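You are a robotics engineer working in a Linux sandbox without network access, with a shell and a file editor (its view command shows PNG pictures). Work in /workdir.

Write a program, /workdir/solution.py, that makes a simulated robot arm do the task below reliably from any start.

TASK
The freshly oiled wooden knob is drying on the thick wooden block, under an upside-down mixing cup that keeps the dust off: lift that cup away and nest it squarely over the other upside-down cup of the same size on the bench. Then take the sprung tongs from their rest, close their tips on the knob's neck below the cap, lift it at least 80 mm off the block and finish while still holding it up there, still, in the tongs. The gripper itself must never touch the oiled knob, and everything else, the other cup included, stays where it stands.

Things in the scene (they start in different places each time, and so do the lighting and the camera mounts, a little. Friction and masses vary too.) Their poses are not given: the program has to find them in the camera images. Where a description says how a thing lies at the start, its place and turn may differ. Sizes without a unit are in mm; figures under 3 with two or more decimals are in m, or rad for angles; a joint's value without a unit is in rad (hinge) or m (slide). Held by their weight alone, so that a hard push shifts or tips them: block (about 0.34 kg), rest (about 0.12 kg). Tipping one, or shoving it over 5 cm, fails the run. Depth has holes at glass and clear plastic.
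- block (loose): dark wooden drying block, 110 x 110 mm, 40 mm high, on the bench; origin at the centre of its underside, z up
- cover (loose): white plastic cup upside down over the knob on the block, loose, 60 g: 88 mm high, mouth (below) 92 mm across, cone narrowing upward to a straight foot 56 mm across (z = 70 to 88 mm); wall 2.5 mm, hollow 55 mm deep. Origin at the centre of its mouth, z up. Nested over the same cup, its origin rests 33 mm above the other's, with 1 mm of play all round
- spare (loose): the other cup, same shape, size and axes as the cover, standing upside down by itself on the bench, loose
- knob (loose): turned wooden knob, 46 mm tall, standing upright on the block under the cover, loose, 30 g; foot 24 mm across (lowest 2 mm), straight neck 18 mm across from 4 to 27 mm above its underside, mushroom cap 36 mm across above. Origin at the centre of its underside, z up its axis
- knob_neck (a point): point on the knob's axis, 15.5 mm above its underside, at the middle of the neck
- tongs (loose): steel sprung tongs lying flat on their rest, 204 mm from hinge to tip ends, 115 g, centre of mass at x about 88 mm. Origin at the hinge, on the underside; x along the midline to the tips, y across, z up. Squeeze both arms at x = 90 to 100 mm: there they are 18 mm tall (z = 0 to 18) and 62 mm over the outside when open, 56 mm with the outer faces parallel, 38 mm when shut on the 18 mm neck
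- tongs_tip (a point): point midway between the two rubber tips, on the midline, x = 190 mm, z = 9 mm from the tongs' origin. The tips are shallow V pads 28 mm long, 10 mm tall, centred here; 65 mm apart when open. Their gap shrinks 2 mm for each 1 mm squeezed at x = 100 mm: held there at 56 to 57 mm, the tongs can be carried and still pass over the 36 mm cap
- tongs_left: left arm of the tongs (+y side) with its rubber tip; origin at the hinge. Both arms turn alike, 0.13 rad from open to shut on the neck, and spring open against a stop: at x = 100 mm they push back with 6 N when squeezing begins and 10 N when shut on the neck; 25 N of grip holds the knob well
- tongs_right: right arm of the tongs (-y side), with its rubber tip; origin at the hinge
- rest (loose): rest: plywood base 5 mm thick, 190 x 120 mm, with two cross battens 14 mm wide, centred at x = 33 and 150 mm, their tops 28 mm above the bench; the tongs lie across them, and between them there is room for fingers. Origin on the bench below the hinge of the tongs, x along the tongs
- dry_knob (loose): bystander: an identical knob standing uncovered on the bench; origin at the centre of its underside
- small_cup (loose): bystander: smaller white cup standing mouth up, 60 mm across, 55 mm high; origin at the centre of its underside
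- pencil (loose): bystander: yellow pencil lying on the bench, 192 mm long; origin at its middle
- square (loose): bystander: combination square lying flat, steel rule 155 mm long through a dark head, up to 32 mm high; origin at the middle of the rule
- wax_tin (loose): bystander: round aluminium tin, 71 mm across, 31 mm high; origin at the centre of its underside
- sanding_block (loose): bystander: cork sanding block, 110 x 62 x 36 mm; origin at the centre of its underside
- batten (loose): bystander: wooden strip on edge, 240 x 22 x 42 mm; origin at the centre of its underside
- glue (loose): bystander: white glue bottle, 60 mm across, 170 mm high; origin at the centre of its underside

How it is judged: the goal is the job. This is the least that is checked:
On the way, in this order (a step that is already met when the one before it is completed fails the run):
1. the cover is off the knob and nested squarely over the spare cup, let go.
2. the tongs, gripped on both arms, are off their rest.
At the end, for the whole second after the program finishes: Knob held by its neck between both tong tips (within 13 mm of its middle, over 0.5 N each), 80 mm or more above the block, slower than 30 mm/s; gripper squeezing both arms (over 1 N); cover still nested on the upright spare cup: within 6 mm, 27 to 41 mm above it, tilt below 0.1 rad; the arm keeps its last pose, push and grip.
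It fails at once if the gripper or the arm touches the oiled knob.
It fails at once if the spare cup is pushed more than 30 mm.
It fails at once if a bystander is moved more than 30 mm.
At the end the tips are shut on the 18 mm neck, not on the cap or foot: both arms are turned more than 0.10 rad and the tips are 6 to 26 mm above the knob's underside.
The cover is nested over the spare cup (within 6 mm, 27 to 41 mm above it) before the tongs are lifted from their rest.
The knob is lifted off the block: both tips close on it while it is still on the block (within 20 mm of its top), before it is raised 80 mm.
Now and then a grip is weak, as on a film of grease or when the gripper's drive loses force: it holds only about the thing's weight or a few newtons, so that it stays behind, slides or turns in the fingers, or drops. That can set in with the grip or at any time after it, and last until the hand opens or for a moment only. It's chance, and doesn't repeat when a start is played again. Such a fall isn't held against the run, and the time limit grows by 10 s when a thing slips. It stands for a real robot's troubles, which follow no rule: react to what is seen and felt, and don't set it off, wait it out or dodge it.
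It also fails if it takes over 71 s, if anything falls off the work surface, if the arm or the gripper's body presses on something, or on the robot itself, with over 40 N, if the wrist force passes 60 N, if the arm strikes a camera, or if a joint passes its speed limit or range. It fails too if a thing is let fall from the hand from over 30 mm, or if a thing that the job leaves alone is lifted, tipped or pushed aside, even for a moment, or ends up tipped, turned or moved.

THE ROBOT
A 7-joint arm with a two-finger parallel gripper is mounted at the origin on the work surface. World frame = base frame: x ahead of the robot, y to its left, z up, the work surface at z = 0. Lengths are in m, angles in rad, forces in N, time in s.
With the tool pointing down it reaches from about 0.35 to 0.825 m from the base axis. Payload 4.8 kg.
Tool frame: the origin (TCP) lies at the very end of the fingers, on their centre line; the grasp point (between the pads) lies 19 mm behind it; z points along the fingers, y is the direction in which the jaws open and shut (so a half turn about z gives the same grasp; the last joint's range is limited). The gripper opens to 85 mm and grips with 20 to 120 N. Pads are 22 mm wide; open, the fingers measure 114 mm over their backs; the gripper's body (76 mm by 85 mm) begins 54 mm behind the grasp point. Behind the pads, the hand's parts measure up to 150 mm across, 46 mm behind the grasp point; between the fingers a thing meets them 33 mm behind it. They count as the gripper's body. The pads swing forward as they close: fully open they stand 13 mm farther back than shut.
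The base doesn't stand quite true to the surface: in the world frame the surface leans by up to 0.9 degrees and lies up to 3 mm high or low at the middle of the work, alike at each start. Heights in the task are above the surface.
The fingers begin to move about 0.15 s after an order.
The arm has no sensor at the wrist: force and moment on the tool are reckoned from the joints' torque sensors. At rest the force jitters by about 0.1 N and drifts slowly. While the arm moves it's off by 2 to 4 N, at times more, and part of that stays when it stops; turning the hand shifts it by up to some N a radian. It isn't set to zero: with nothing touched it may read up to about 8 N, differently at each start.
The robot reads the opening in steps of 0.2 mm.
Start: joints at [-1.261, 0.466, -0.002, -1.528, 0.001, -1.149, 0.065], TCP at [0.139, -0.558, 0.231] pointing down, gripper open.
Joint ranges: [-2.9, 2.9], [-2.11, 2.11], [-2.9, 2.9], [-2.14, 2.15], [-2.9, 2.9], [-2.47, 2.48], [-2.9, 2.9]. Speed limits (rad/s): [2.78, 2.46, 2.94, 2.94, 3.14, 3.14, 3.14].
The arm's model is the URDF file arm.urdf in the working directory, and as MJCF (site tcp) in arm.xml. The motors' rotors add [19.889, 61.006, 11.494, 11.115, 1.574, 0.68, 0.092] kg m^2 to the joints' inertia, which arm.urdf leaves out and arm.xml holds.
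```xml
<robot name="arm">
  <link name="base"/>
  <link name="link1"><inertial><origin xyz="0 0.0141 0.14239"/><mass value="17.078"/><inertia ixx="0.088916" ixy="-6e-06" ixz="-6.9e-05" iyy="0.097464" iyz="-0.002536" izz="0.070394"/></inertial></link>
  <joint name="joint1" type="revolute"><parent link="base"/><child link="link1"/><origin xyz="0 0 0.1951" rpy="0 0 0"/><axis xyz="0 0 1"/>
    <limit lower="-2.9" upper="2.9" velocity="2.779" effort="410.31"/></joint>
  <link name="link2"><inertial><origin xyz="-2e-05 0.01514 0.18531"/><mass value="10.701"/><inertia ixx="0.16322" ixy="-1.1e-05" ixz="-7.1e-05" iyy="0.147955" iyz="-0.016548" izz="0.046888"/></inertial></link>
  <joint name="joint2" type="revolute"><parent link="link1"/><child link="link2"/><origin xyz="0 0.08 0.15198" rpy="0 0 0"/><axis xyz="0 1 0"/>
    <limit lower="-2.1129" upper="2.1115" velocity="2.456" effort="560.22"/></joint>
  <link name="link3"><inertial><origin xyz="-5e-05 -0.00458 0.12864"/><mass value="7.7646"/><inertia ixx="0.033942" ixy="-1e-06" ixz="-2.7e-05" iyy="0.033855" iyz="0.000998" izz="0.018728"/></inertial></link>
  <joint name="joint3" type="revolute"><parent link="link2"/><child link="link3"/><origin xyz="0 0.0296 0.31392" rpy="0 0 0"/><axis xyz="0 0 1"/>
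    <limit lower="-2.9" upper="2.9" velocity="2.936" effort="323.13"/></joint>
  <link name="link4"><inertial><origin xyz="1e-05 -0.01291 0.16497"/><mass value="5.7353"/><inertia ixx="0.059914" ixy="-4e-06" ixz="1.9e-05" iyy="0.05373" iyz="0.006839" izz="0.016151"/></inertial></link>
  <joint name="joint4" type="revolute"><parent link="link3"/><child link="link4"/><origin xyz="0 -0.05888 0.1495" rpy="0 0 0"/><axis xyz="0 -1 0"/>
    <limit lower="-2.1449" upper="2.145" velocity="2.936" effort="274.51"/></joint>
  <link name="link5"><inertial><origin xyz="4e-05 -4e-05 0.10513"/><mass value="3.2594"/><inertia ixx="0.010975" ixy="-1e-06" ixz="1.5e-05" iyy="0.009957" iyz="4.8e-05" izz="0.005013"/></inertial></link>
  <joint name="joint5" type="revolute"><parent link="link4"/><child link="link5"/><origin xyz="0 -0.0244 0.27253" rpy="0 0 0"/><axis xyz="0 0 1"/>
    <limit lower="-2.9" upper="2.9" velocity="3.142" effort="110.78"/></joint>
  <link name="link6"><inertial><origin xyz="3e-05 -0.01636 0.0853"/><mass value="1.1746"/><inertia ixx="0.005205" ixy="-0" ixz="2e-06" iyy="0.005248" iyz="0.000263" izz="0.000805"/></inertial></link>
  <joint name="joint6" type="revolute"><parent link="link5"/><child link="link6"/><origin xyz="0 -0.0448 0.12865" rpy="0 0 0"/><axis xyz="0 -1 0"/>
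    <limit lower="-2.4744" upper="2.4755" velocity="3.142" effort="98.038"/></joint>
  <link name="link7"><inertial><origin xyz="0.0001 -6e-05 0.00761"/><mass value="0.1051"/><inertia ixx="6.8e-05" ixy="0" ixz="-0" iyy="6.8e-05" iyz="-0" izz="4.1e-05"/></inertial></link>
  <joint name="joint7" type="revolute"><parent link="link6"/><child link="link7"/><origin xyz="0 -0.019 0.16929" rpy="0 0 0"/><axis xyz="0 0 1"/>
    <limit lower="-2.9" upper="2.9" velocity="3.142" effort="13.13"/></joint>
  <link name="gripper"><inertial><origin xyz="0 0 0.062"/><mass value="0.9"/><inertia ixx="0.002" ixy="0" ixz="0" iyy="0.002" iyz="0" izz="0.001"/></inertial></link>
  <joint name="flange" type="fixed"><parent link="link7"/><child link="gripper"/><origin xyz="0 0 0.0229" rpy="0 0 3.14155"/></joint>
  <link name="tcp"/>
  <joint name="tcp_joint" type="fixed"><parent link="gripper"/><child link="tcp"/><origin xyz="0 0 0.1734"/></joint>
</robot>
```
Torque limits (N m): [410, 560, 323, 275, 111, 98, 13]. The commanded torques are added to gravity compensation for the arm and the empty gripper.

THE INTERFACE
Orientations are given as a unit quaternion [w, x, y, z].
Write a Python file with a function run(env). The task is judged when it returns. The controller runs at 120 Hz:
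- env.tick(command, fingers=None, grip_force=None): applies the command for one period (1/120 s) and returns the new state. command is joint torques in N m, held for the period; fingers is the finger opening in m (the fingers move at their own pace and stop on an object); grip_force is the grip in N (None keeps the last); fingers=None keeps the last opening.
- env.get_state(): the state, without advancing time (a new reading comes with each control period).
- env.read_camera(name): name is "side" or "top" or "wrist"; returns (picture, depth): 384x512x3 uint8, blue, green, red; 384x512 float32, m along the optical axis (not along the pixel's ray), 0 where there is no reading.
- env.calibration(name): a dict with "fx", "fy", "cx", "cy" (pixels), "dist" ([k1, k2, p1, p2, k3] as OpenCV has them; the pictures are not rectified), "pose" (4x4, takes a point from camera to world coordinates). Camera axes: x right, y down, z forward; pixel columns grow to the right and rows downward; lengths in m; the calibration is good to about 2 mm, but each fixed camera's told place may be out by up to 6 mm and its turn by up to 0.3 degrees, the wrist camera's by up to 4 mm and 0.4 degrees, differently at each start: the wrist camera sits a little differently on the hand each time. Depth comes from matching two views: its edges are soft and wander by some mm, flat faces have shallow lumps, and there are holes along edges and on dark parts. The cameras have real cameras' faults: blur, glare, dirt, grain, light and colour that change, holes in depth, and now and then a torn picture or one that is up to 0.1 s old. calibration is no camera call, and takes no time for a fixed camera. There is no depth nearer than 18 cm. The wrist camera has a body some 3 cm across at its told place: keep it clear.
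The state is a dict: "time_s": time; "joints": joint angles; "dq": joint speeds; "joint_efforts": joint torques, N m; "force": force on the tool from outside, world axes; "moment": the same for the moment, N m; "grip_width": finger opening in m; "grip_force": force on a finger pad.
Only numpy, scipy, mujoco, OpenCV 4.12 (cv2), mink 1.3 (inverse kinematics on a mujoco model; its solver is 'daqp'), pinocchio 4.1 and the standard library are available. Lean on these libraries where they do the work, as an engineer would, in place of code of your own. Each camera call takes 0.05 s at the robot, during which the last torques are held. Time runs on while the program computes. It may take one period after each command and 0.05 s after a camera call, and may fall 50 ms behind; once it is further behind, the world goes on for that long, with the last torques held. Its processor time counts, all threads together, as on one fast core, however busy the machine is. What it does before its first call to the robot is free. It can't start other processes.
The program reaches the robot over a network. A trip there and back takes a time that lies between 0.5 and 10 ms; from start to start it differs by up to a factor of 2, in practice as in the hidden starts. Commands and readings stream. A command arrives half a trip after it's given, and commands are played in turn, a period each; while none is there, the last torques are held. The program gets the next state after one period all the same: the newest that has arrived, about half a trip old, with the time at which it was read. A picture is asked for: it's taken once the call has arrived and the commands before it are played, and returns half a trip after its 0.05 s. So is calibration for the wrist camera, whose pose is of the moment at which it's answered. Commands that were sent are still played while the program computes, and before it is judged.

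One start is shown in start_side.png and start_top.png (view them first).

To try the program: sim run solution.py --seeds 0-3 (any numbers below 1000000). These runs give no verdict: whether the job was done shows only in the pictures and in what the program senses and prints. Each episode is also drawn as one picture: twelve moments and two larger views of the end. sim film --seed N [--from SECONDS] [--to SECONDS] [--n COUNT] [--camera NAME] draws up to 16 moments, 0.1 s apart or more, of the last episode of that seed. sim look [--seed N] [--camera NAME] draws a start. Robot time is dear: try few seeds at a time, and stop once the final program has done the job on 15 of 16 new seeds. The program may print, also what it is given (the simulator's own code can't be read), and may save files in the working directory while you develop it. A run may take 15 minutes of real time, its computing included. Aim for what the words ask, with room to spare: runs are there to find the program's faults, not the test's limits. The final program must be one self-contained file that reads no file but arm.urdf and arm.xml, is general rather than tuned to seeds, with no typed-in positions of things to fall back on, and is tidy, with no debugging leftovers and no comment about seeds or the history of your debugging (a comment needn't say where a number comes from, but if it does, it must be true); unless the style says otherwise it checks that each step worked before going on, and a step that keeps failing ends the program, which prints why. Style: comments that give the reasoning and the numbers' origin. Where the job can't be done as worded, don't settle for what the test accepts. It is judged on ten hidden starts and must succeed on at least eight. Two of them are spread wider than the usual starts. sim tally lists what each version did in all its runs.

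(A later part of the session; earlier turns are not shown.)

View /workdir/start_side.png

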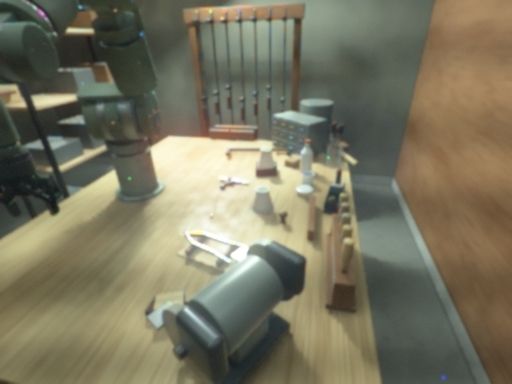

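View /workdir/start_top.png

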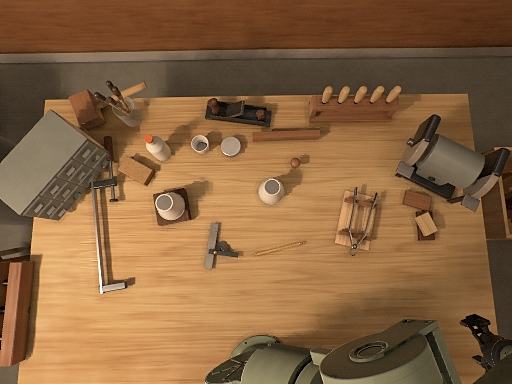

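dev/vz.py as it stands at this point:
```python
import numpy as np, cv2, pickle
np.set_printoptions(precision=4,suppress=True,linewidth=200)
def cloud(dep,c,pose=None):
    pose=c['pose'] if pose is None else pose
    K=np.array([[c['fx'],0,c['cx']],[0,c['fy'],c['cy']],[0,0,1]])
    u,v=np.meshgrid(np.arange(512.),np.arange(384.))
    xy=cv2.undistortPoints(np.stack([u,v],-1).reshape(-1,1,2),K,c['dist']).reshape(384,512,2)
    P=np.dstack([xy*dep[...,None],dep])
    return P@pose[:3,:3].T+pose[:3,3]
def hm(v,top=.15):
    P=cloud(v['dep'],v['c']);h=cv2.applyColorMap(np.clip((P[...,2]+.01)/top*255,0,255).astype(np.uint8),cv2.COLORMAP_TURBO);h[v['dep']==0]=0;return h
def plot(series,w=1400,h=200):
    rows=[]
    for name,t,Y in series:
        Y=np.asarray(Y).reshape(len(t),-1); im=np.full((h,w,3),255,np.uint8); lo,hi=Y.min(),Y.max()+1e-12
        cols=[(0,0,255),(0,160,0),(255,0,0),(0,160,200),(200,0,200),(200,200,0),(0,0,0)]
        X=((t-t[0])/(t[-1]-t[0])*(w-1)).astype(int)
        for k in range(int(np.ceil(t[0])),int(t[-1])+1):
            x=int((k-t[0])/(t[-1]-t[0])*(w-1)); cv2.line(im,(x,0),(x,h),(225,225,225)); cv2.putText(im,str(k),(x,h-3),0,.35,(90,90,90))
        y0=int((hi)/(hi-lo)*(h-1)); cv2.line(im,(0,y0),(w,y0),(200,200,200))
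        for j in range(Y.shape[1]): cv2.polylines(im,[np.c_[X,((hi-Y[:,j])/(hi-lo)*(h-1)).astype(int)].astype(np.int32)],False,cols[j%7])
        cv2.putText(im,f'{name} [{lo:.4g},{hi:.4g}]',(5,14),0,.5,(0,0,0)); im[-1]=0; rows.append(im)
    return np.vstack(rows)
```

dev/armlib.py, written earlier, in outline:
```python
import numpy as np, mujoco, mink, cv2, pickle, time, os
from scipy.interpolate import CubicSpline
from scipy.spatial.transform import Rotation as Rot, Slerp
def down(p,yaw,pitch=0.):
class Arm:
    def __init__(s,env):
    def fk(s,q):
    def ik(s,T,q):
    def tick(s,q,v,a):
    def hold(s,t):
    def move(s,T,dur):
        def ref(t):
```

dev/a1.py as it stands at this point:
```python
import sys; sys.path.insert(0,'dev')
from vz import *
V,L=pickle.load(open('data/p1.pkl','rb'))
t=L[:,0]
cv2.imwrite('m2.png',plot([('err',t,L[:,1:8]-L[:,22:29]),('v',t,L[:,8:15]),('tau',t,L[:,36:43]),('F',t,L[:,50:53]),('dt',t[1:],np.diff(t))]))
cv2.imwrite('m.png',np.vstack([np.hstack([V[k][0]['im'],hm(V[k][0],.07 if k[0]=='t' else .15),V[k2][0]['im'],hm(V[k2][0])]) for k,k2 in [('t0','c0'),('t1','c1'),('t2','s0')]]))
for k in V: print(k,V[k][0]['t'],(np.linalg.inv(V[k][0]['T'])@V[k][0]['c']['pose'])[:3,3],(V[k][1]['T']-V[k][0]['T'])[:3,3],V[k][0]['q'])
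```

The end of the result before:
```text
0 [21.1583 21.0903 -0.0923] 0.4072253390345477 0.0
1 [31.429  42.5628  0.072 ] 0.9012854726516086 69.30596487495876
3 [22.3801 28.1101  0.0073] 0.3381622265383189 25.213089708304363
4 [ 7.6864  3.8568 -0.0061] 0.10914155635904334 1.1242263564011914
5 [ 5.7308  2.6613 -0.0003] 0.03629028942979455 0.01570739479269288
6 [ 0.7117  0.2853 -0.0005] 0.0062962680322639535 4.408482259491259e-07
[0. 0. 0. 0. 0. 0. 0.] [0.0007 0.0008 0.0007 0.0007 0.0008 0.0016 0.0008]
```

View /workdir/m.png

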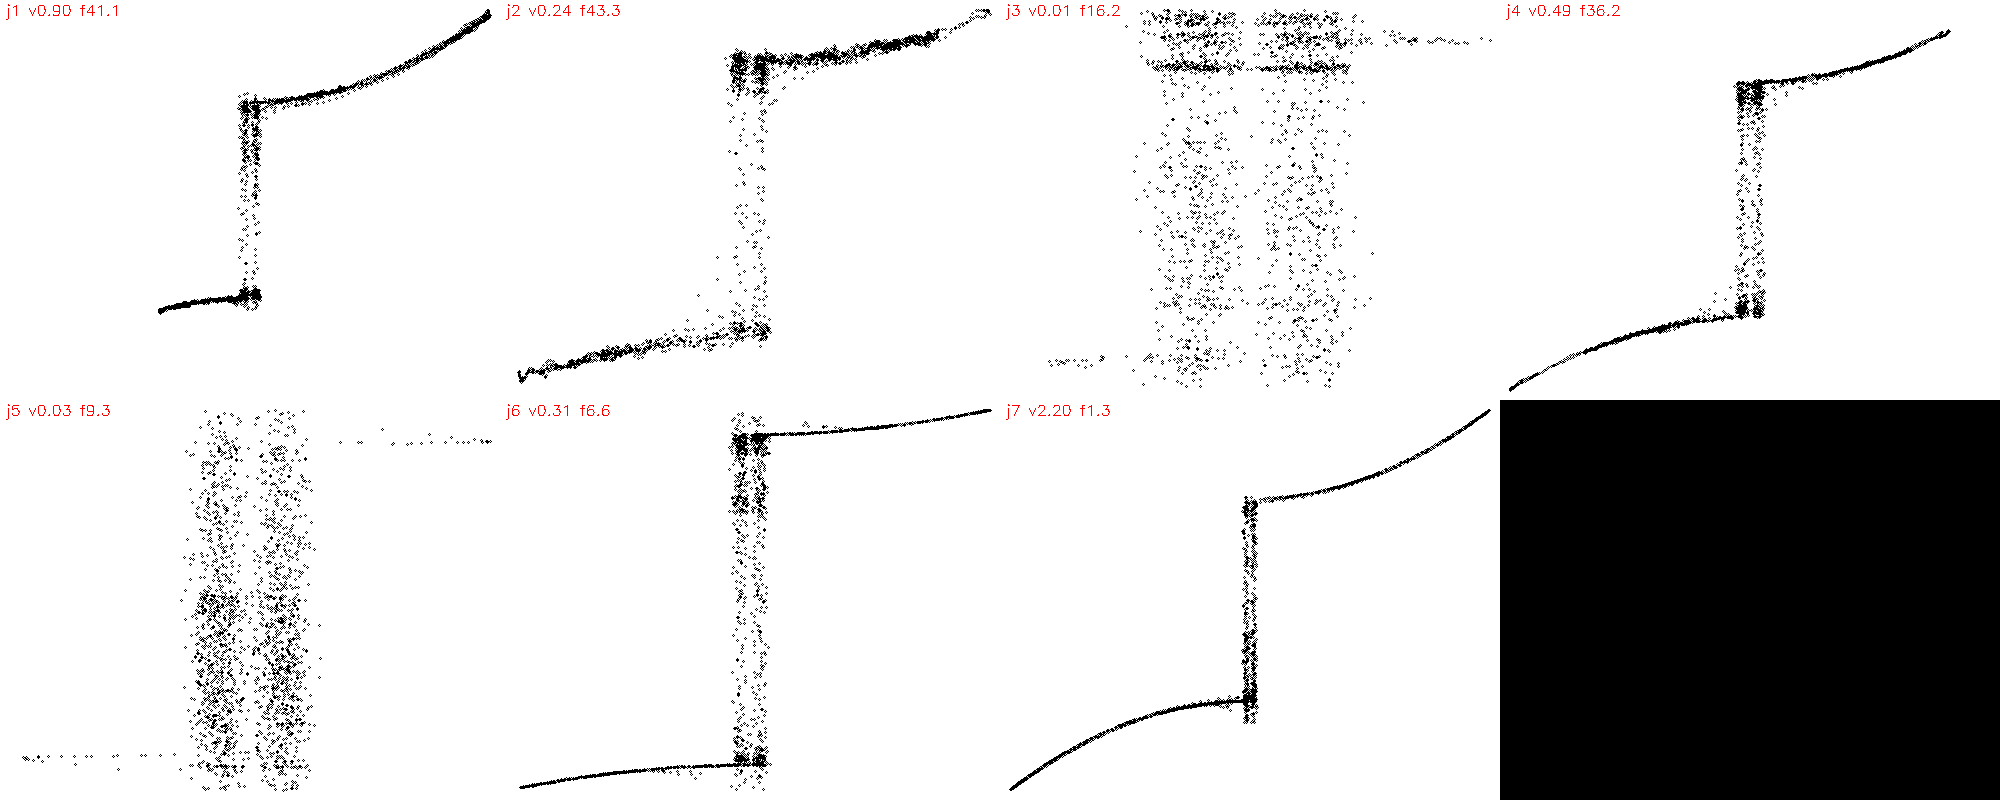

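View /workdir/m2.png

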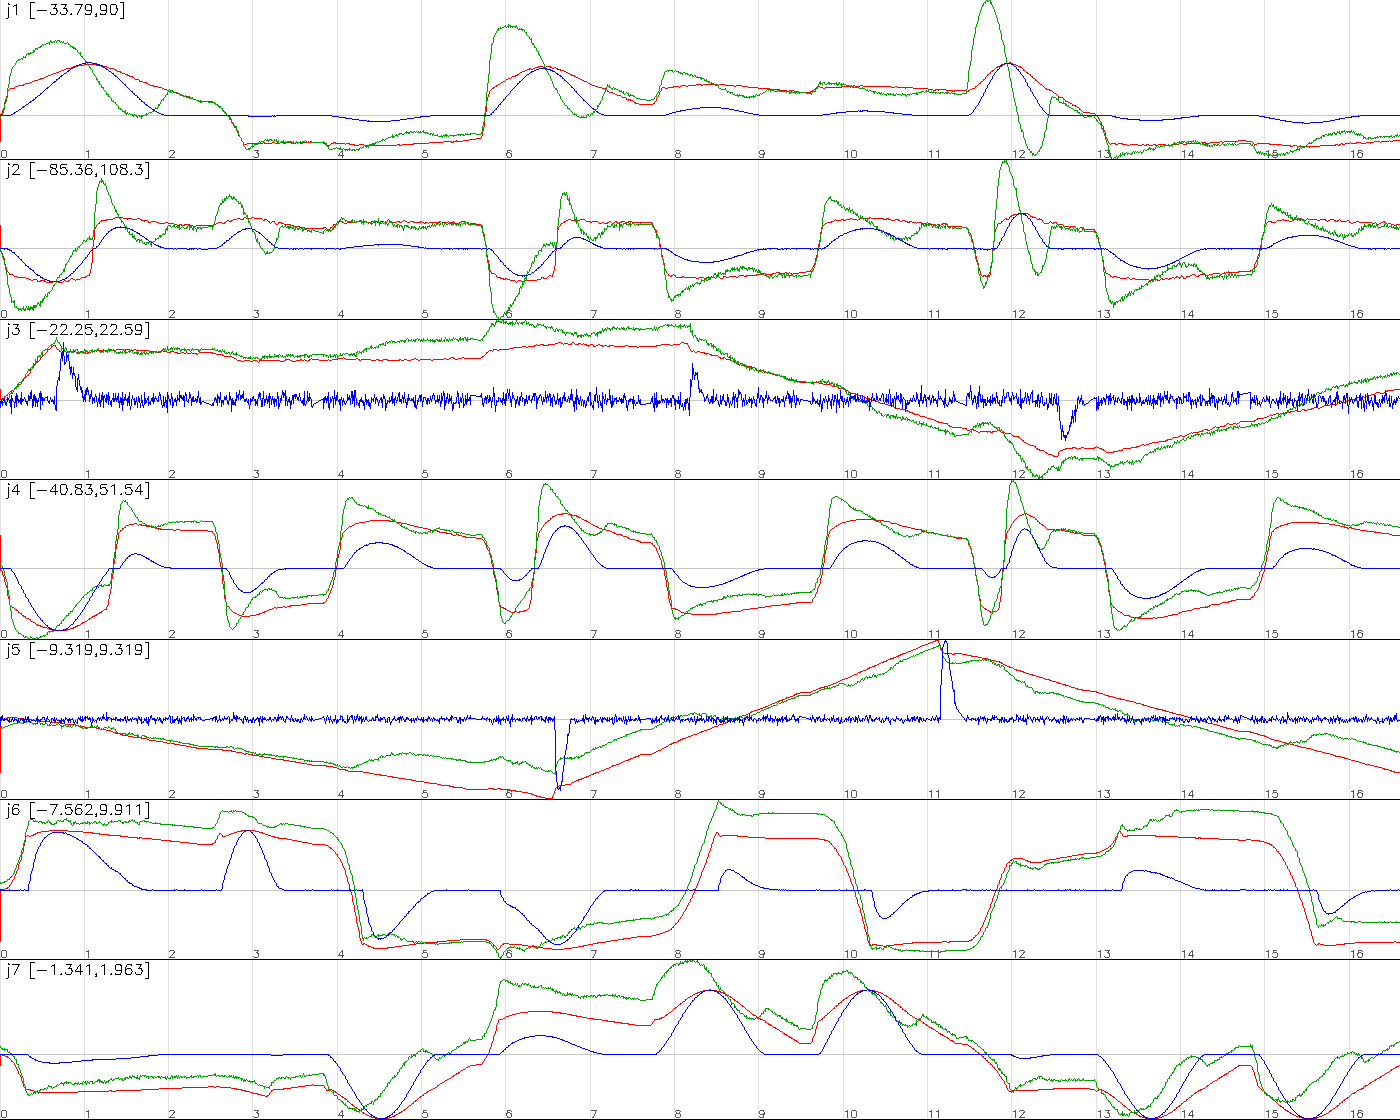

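```bash
cd /workdir; cat > dev/a3.py <<'E'
import sys; sys.path.insert(0,'dev')
from vz import *
from scipy.optimize import least_squares as lsq
V,L=pickle.load(open('data/p1.pkl','rb'))
def plane(P):
    k=np.abs(P[:,2])<.02
    for tol in (.004,.002,.0015):
        x=np.linalg.lstsq(np.c_[P[k,:2]-[.5,0],np.ones(k.sum())],P[k,2],rcond=None)[0]
        r=P[:,2]-(P[:,:2]-[.5,0])@x[:2]-x[2];k=np.abs(r)<tol
    return x,r[k].std()
ims=[]
for n in V:
  for v in V[n]:
    P=cloud(v['dep'],v['c']);ok=v['dep']>0;Q=P[ok];x,sd=plane(Q)
    out=''
    if n[0] in 'cs':
        c=np.array([.545,.105]) if n[0]=='c' else np.array([.465,.366]); H=.128 if n[0]=='c' else .088
        h=Q[:,2]-(Q[:,:2]-[.5,0])@x[:2]-x[2]
        top=Q[(np.linalg.norm(Q[:,:2]-c,axis=1)<.05)&(np.abs(h-H)<.004)];c0=top[:,:2].mean(0);zt=np.median(top[:,2])
        z=Q[:,2]-zt+.088;k=(np.linalg.norm(Q[:,:2]-c0,axis=1)<.055)&(z>.008)&(z<.064)
        f=lambda c:np.linalg.norm(Q[k,:2]-c-np.outer(.088-z[k],x[:2]),axis=1)-(.046-.018*z[k]/.07)
        r=lsq(f,c0,loss='soft_l1',f_scale=.001)
        # grey disc
        g=cv2.cvtColor(v['im'],cv2.COLOR_BGR2GRAY).astype(np.float32);C=v['c'];K=np.array([[C['fx'],0,C['cx']],[0,C['fy'],C['cy']],[0,0,1]])
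        xs=np.arange(-60,60,.25)*1e-3;W=np.stack([*np.meshgrid(c0[0]+xs,c0[1]+xs),np.full((480,480),zt)],-1).reshape(-1,3)
        uv=cv2.projectPoints((W-C['pose'][:3,3])@C['pose'][:3,:3],np.zeros(3),np.zeros(3),K,C['dist'])[0].reshape(480,480,2).astype(np.float32)
        o=cv2.remap(g,uv,None,cv2.INTER_LINEAR);pol=cv2.warpPolar(o,(240,90),(240,240),240,cv2.WARP_POLAR_LINEAR+cv2.INTER_LINEAR)
        gr=np.gradient(cv2.GaussianBlur(pol,(0,0),2),axis=1);rr=(70+gr[:,70:110].argmax(1))*.25e-3;a=np.arange(90)/90*2*np.pi
        s=np.linalg.lstsq(np.c_[np.cos(a),np.sin(a),a*0+1],rr,rcond=None)[0]
        out=f'top {c0*1e3} zt {zt*1e3:.2f} H {(zt-(c0-[.5,0])@x[:2]-x[2])*1e3:.2f} cone {r.x*1e3} n{k.sum()} res {r.fun.mean()*1e3:.2f} {r.fun.std()*1e3:.2f} rgb {(c0+s[:2])*1e3} r {s[2]*1e3:.2f}'
    np.set_printoptions(precision=2);print(n,x*1e3,round(sd*1e3,2),out)
for n in ['t1','t2']:
    v=V[n][0];P=cloud(v['dep'],v['c']);ok=v['dep']>0;Q=P[ok];x,sd=plane(Q);h=Q[:,2]-(Q[:,:2]-[.5,0])@x[:2]-x[2]
    a=-.185;R=np.array([[np.cos(a),np.sin(a)],[-np.sin(a),np.cos(a)]]);U=(Q[:,:2]-[.376,-.198])@R.T*1e3
    im=np.zeros((900,1700,3),np.uint8);col=cv2.applyColorMap(np.clip(h/.055*255,0,255).astype(np.uint8)[:,None],cv2.COLORMAP_TURBO)[:,0]
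    for i in np.argsort(h):
        if h[i]>.003 and abs(U[i,1])<70 and -50<U[i,0]<230:
            cv2.circle(im,(int(300+6*U[i,0]),int(330-5*U[i,1])),2,col[i].tolist(),-1)
            cv2.circle(im,(int(300+6*U[i,0]),int(890-4*h[i]*1e3)),1,col[i].tolist(),-1)
    for g in range(-40,230,10): cv2.line(im,(300+6*g,0),(300+6*g,900),(70,70,70));cv2.putText(im,str(g),(300+6*g,12),0,.4,(255,255,255))
    for g in range(-60,70,10): cv2.line(im,(0,330-5*g),(1700,330-5*g),(70,70,70));cv2.putText(im,str(g),(0,330-5*g),0,.4,(255,255,255))
    for g in range(0,60,10): cv2.line(im,(0,890-4*g),(1700,890-4*g),(70,70,70))
    ims.append(im)
cv2.imwrite('m.png',np.vstack(ims))
E
python dev/a3.py
```

View /workdir/m.png

```text
t0 [-8.62 16.09  1.71] 0.67 
t0 [-8.73 16.07  1.71] 0.67 
t1 [-8.59 16.04  1.61] 0.64 
t1 [-8.61 16.03  1.6 ] 0.64 
t2 [-14.49   9.68   0.13] 0.66 
t2 [-14.55   9.68   0.13] 0.66 
c1 [-14.39   8.53   0.85] 0.7 top [538.19 104.6 ] zt 129.15 H 127.96 cone [537.73 103.12] n1144 res 0.15 0.96 rgb [537.84 103.69] r 23.02
c1 [-14.42   8.52   0.86] 0.7 top [538.34 103.95] zt 129.13 H 127.94 cone [537.83 103.33] n1276 res 0.10 0.80 rgb [537.83 103.67] r 23.02
c0 [-9.52 15.82 -0.17] 0.7 top [537.61 105.13] zt 129.10 H 127.97 cone [535.94 105.23] n1249 res 0.07 0.76 rgb [536.31 105.47] r 23.07
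c0 [-9.5  15.86 -0.17] 0.7 top [537.7  105.31] zt 129.11 H 127.97 cone [535.97 105.23] n1162 res 0.04 0.64 rgb [536.3  105.48] r 23.06
c2 [-2.05 11.4  -0.04] 0.7 top [538.27 105.75] zt 129.09 H 128.00 cone [538.19 107.18] n1174 res 0.06 0.76 rgb [537.96 107.13] r 23.02
c2 [-2.04 11.38 -0.04] 0.7 top [538.01 105.51] zt 129.10 H 128.01 cone [538.04 107.25] n1157 res 0.09 0.82 rgb [537.99 107.11] r 23.03
s2 [-3.72 14.12 -1.1 ] 0.69 top [460.97 362.95] zt 92.20 H 88.03 cone [460.07 364.28] n1086 res 0.14 0.77 rgb [460.26 364.05] r 23.17
s2 [-3.64 14.07 -1.09] 0.69 top [460.89 363.07] zt 92.24 H 88.08 cone [460.11 364.14] n1082 res 0.07 0.71 rgb [460.26 364.02] r 23.18
s0 [-12.45  14.39  -1.5 ] 0.69 top [460.68 362.63] zt 92.27 H 88.06 cone [459.15 361.53] n1132 res 0.12 0.96 rgb [459.46 361.77] r 23.05
s0 [-12.4   14.34  -1.49] 0.69 top [459.9  362.03] zt 92.23 H 88.03 cone [459.2  361.54] n1085 res 0.15 1.09 rgb [459.46 361.74] r 23.07
s1 [-13.22   5.72   1.68] 0.69 top [461.16 361.69] zt 92.33 H 88.07 cone [461.92 360.49] n1205 res 0.09 0.82 rgb [461.66 360.78] r 23.06
s1 [-13.2    5.72   1.68] 0.69 top [461.04 361.53] zt 92.30 H 88.04 cone [461.92 360.42] n956 res 0.03 0.61 rgb [461.64 360.8 ] r 23.05
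```

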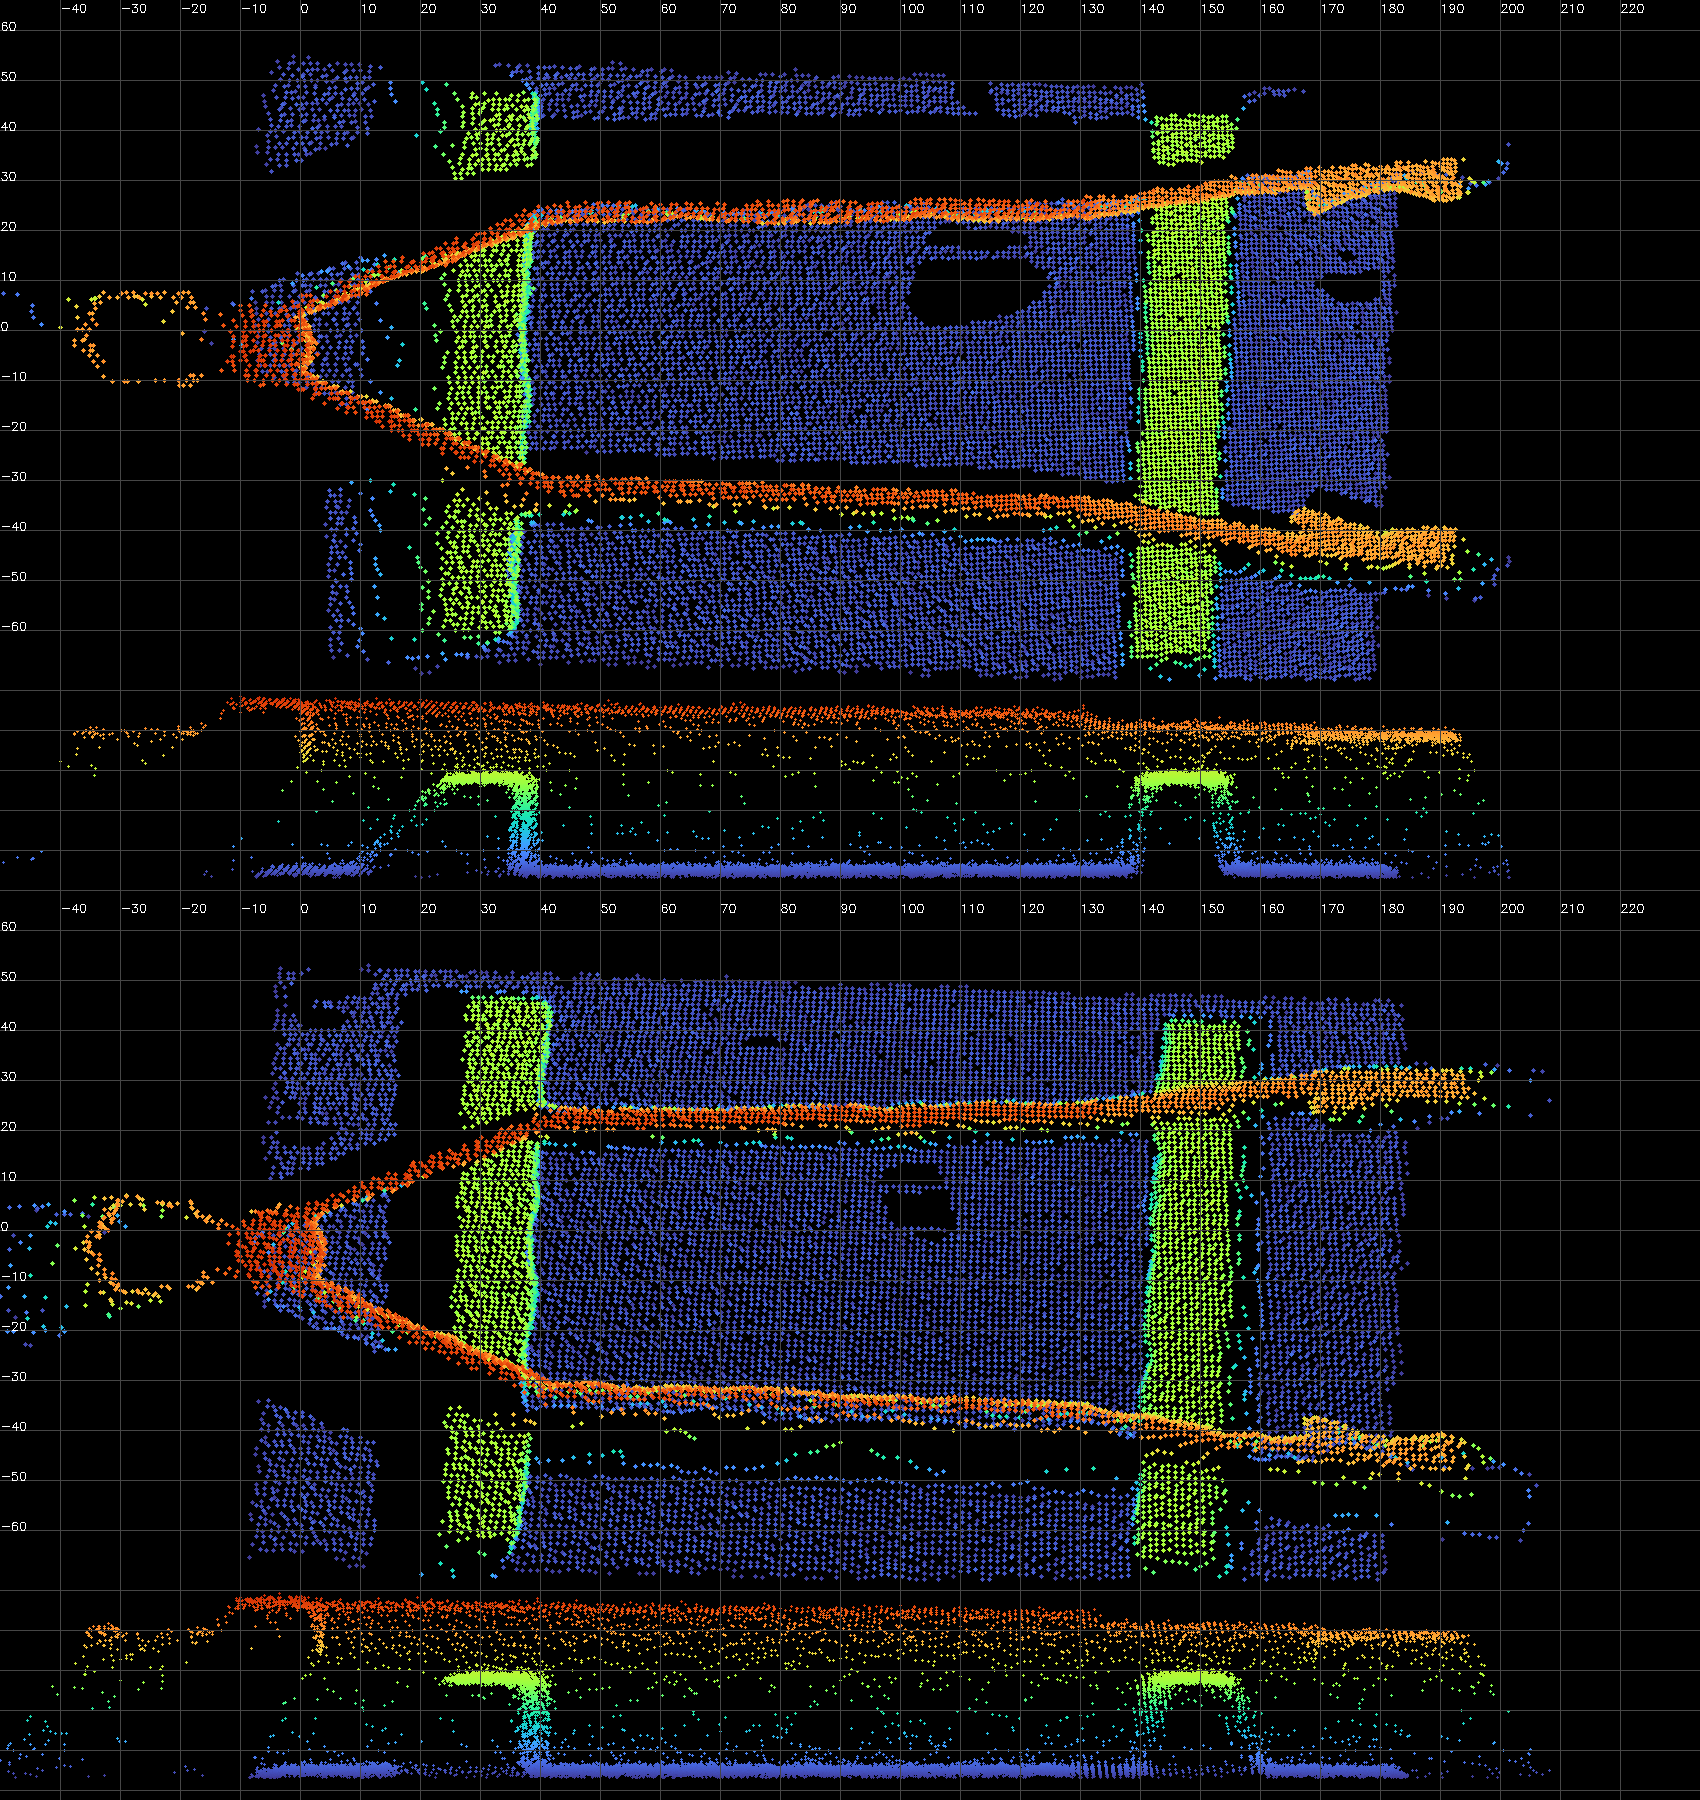

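```bash
cd /workdir; cat > dev/ctl.py <<'E'
import sys; sys.path.insert(0,'dev')
from armlib import *
from vz import plot
FC=np.array([21.2,31.4,13.5,22.4,7.7,5.7,.71]);FV=np.array([21,42,15,28,3.9,2.7,.29])
class Env:
    def __init__(s,seed,delay,spread):
        r=s.r=np.random.default_rng(seed);s.m=mujoco.MjModel.from_xml_path('arm.xml');s.m.opt.gravity[:]=0;s.m.opt.timestep=DT/4;s.m.opt.integrator=3
        s.fc=FC*r.uniform(1-spread,1+spread,7);s.m.dof_damping[:]=FV*r.uniform(1-spread,1+spread,7);s.m.dof_solimp[:,:2]=.9999;s.m.dof_solref[:,0]=.005;s.m.dof_frictionloss[:]=s.fc
        s.d=mujoco.MjData(s.m);s.d.qpos[:]=[-1.261,.466,-.002,-1.528,.001,-1.149,.065];s.Q=[np.zeros(7)]*delay
    def get_state(s): return dict(time_s=s.d.time,joints=s.d.qpos+s.r.normal(0,2e-5,7),dq=s.d.qvel+s.r.normal(0,9e-4,7))
    def tick(s,tau,*a):
        s.Q=s.Q+[tau];s.d.qfrc_applied[:]=s.Q.pop(0)
        for i in range(4):
            s.m.dof_frictionloss[:]=s.fc*(1+.2*np.exp(-(s.d.qvel/.003)**2));mujoco.mj_step(s.m,s.d)
        return s.get_state()
class A(Arm):
    def tick(s,q,v,a):
        st=s.st;e=q-st['joints'];de=v-st['dq'];w=s.w
        s.d.qpos[:]=st['joints'];s.d.qvel[:]=v;s.d.qacc[:]=a+w*w*e+s.kd*w*de
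        mujoco.mj_inverse(s.m,s.d);fb=s.Md*(w*w*e+s.kd*w*de)
        dirn=np.clip((v+a*.015+s.lam*e)/s.eps,-1,1)
        s.fc=np.clip(s.fc+s.g*DT*fb*dirn,.4*FC,1.8*FC)
        tau=s.d.qfrc_inverse+FV*v+s.fc*dirn
        s.log.append(np.r_[st['time_s'],q-st['joints'],s.fk(q)[:3,3]-s.fk(st['joints'])[:3,3],s.fc/s.env.fc,tau/FC]);s.st=s.env.tick(tau);s.q=q
def trial(seed,delay,w=20,kd=1.5,lam=10,eps=.004,g=4,spread=.3):
    a=A(Env(seed,delay,spread));a.w,a.kd,a.lam,a.eps,a.g=w,kd,lam,eps,g;a.fc=FC.copy();a.Md=np.array([23,64,12.5,12,1.7,.78,.094]);ends=[]
    for p,y,d in [((.45,-.2,.16),0,1.8),((.5,.1,.22),1.2,1.2),((.53,.12,.22),-1.2,1.2),((.55,.1,.15),0,1),((.55,.1,.11),0,.7),((.55,.1,.17),0,.6),((.45,.35,.17),.3,1.2),((.45,.35,.12),.3,1),((.45,.35,.11),.3,1),((.451,.352,.11),.3,.4)]:
        a.move(down(p,y),d);a.hold(.2);ends.append(np.linalg.norm(a.log[-1][8:11]))
    a.hold(2)
    L=np.array(a.log);return L,np.array(ends)*1e3
if __name__=='__main__':
  for kw in [{},dict(g=2),dict(g=8),dict(eps=.008),dict(eps=.002),dict(w=16),dict(w=24),dict(lam=5),dict(lam=20,eps=.008)]:
    o=[]
    for delay in (0,1,2):
        R=[trial(s,delay,**kw) for s in range(3)]
        o+=[max(r[1][3:].max() for r in R),max(np.linalg.norm(r[0][r[0][:,0]>6.5,8:11],axis=1).max() for r in R)*1e3,max(np.abs(np.diff(r[0][-150:,8:11],axis=0)).max()*120e3 for r in R)]
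    print(kw,np.round(o,2))
  L,_=trial(1,2);t=L[:,0]
  cv2.imwrite('m.png',plot([('e',t,L[:,1:8]),('x',t,L[:,8:11]),('fc',t,L[:,11:18]),('tau',t,L[:,18:25])]))
E
python dev/ctl.py
```

View /workdir/m.png

```text
{} [  0.25   1.    10.26   0.25   1.06  10.26   1.32   2.34 105.17]
{'g': 2} [ 0.26  1.07 10.26  0.37  1.13 10.26  0.36  1.18 10.27]
{'g': 8} [  0.22   0.77  10.26   0.24   0.83  10.27   0.99   2.45 107.4 ]
{'eps': 0.008} [ 0.44  1.01 10.26  0.47  1.17 10.26  0.65  1.24 12.17]
{'eps': 0.002} [  0.23   1.    10.26   0.21   1.05  22.02   1.84   3.74 152.22]
{'w': 16} [  0.28   1.14  10.26   0.3    1.17  10.28   1.1    2.44 105.01]
{'w': 24} [  0.22   0.72  10.26   0.23   0.78  10.26   0.97   3.81 150.75]
{'lam': 5} [ 0.32  0.99 10.26  0.24  1.02 10.26  0.43  1.09 15.58]
{'lam': 20, 'eps': 0.008} [ 0.3   0.84 10.26  0.32  0.9  10.26  1.45  1.8  46.4 ]
```

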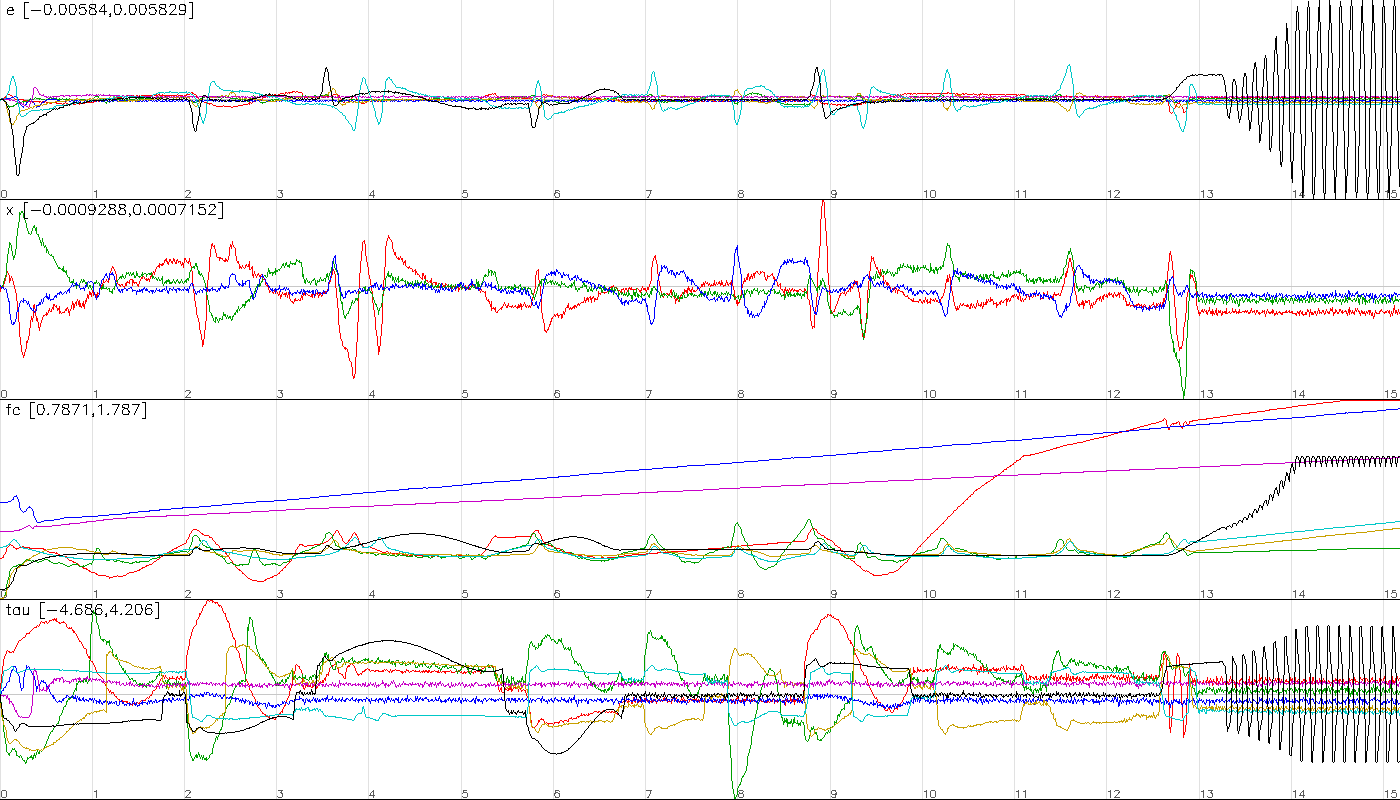

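```bash
cd /workdir; sed -i 's/s.g\*DT\*fb\*dirn,/s.g*DT*fb*dirn*((np.abs(v)>.01)\&(st["dq"]*dirn>.005)),/' dev/ctl.py
sed -i 's/for kw in \[.*/for kw in [{},dict(lam=6),dict(lam=6,g=3,w=22),dict(lam=6,kd=1.8),dict(lam=6,spread=.45)]:/; s/np.abs(np.diff(r\[0\]\[-150:,8:11\],axis=0)).max()\*120e3/np.ptp(r[0][-150:,1:8],axis=0).max()*1e3/; s/for delay in (0,1,2)/for delay in (0,2,3)/; s/trial(1,2)/trial(1,2,lam=6)/' dev/ctl.py; python dev/ctl.py
```

```text
{} [0.97 1.07 0.15 1.   1.26 0.15 1.27 1.47 5.09]
{'lam': 6} [0.99 1.07 0.15 1.07 1.26 0.15 1.03 1.41 0.15]
{'lam': 6, 'g': 3, 'w': 22} [0.98 1.01 0.15 1.01 1.11 0.15 1.04 1.56 0.15]
{'lam': 6, 'kd': 1.8} [0.98 1.01 0.15 1.02 1.11 0.15 0.88 1.61 0.15]
{'lam': 6, 'spread': 0.45} [1.02 1.23 0.15 0.97 1.43 0.15 1.2  1.7  7.09]
```

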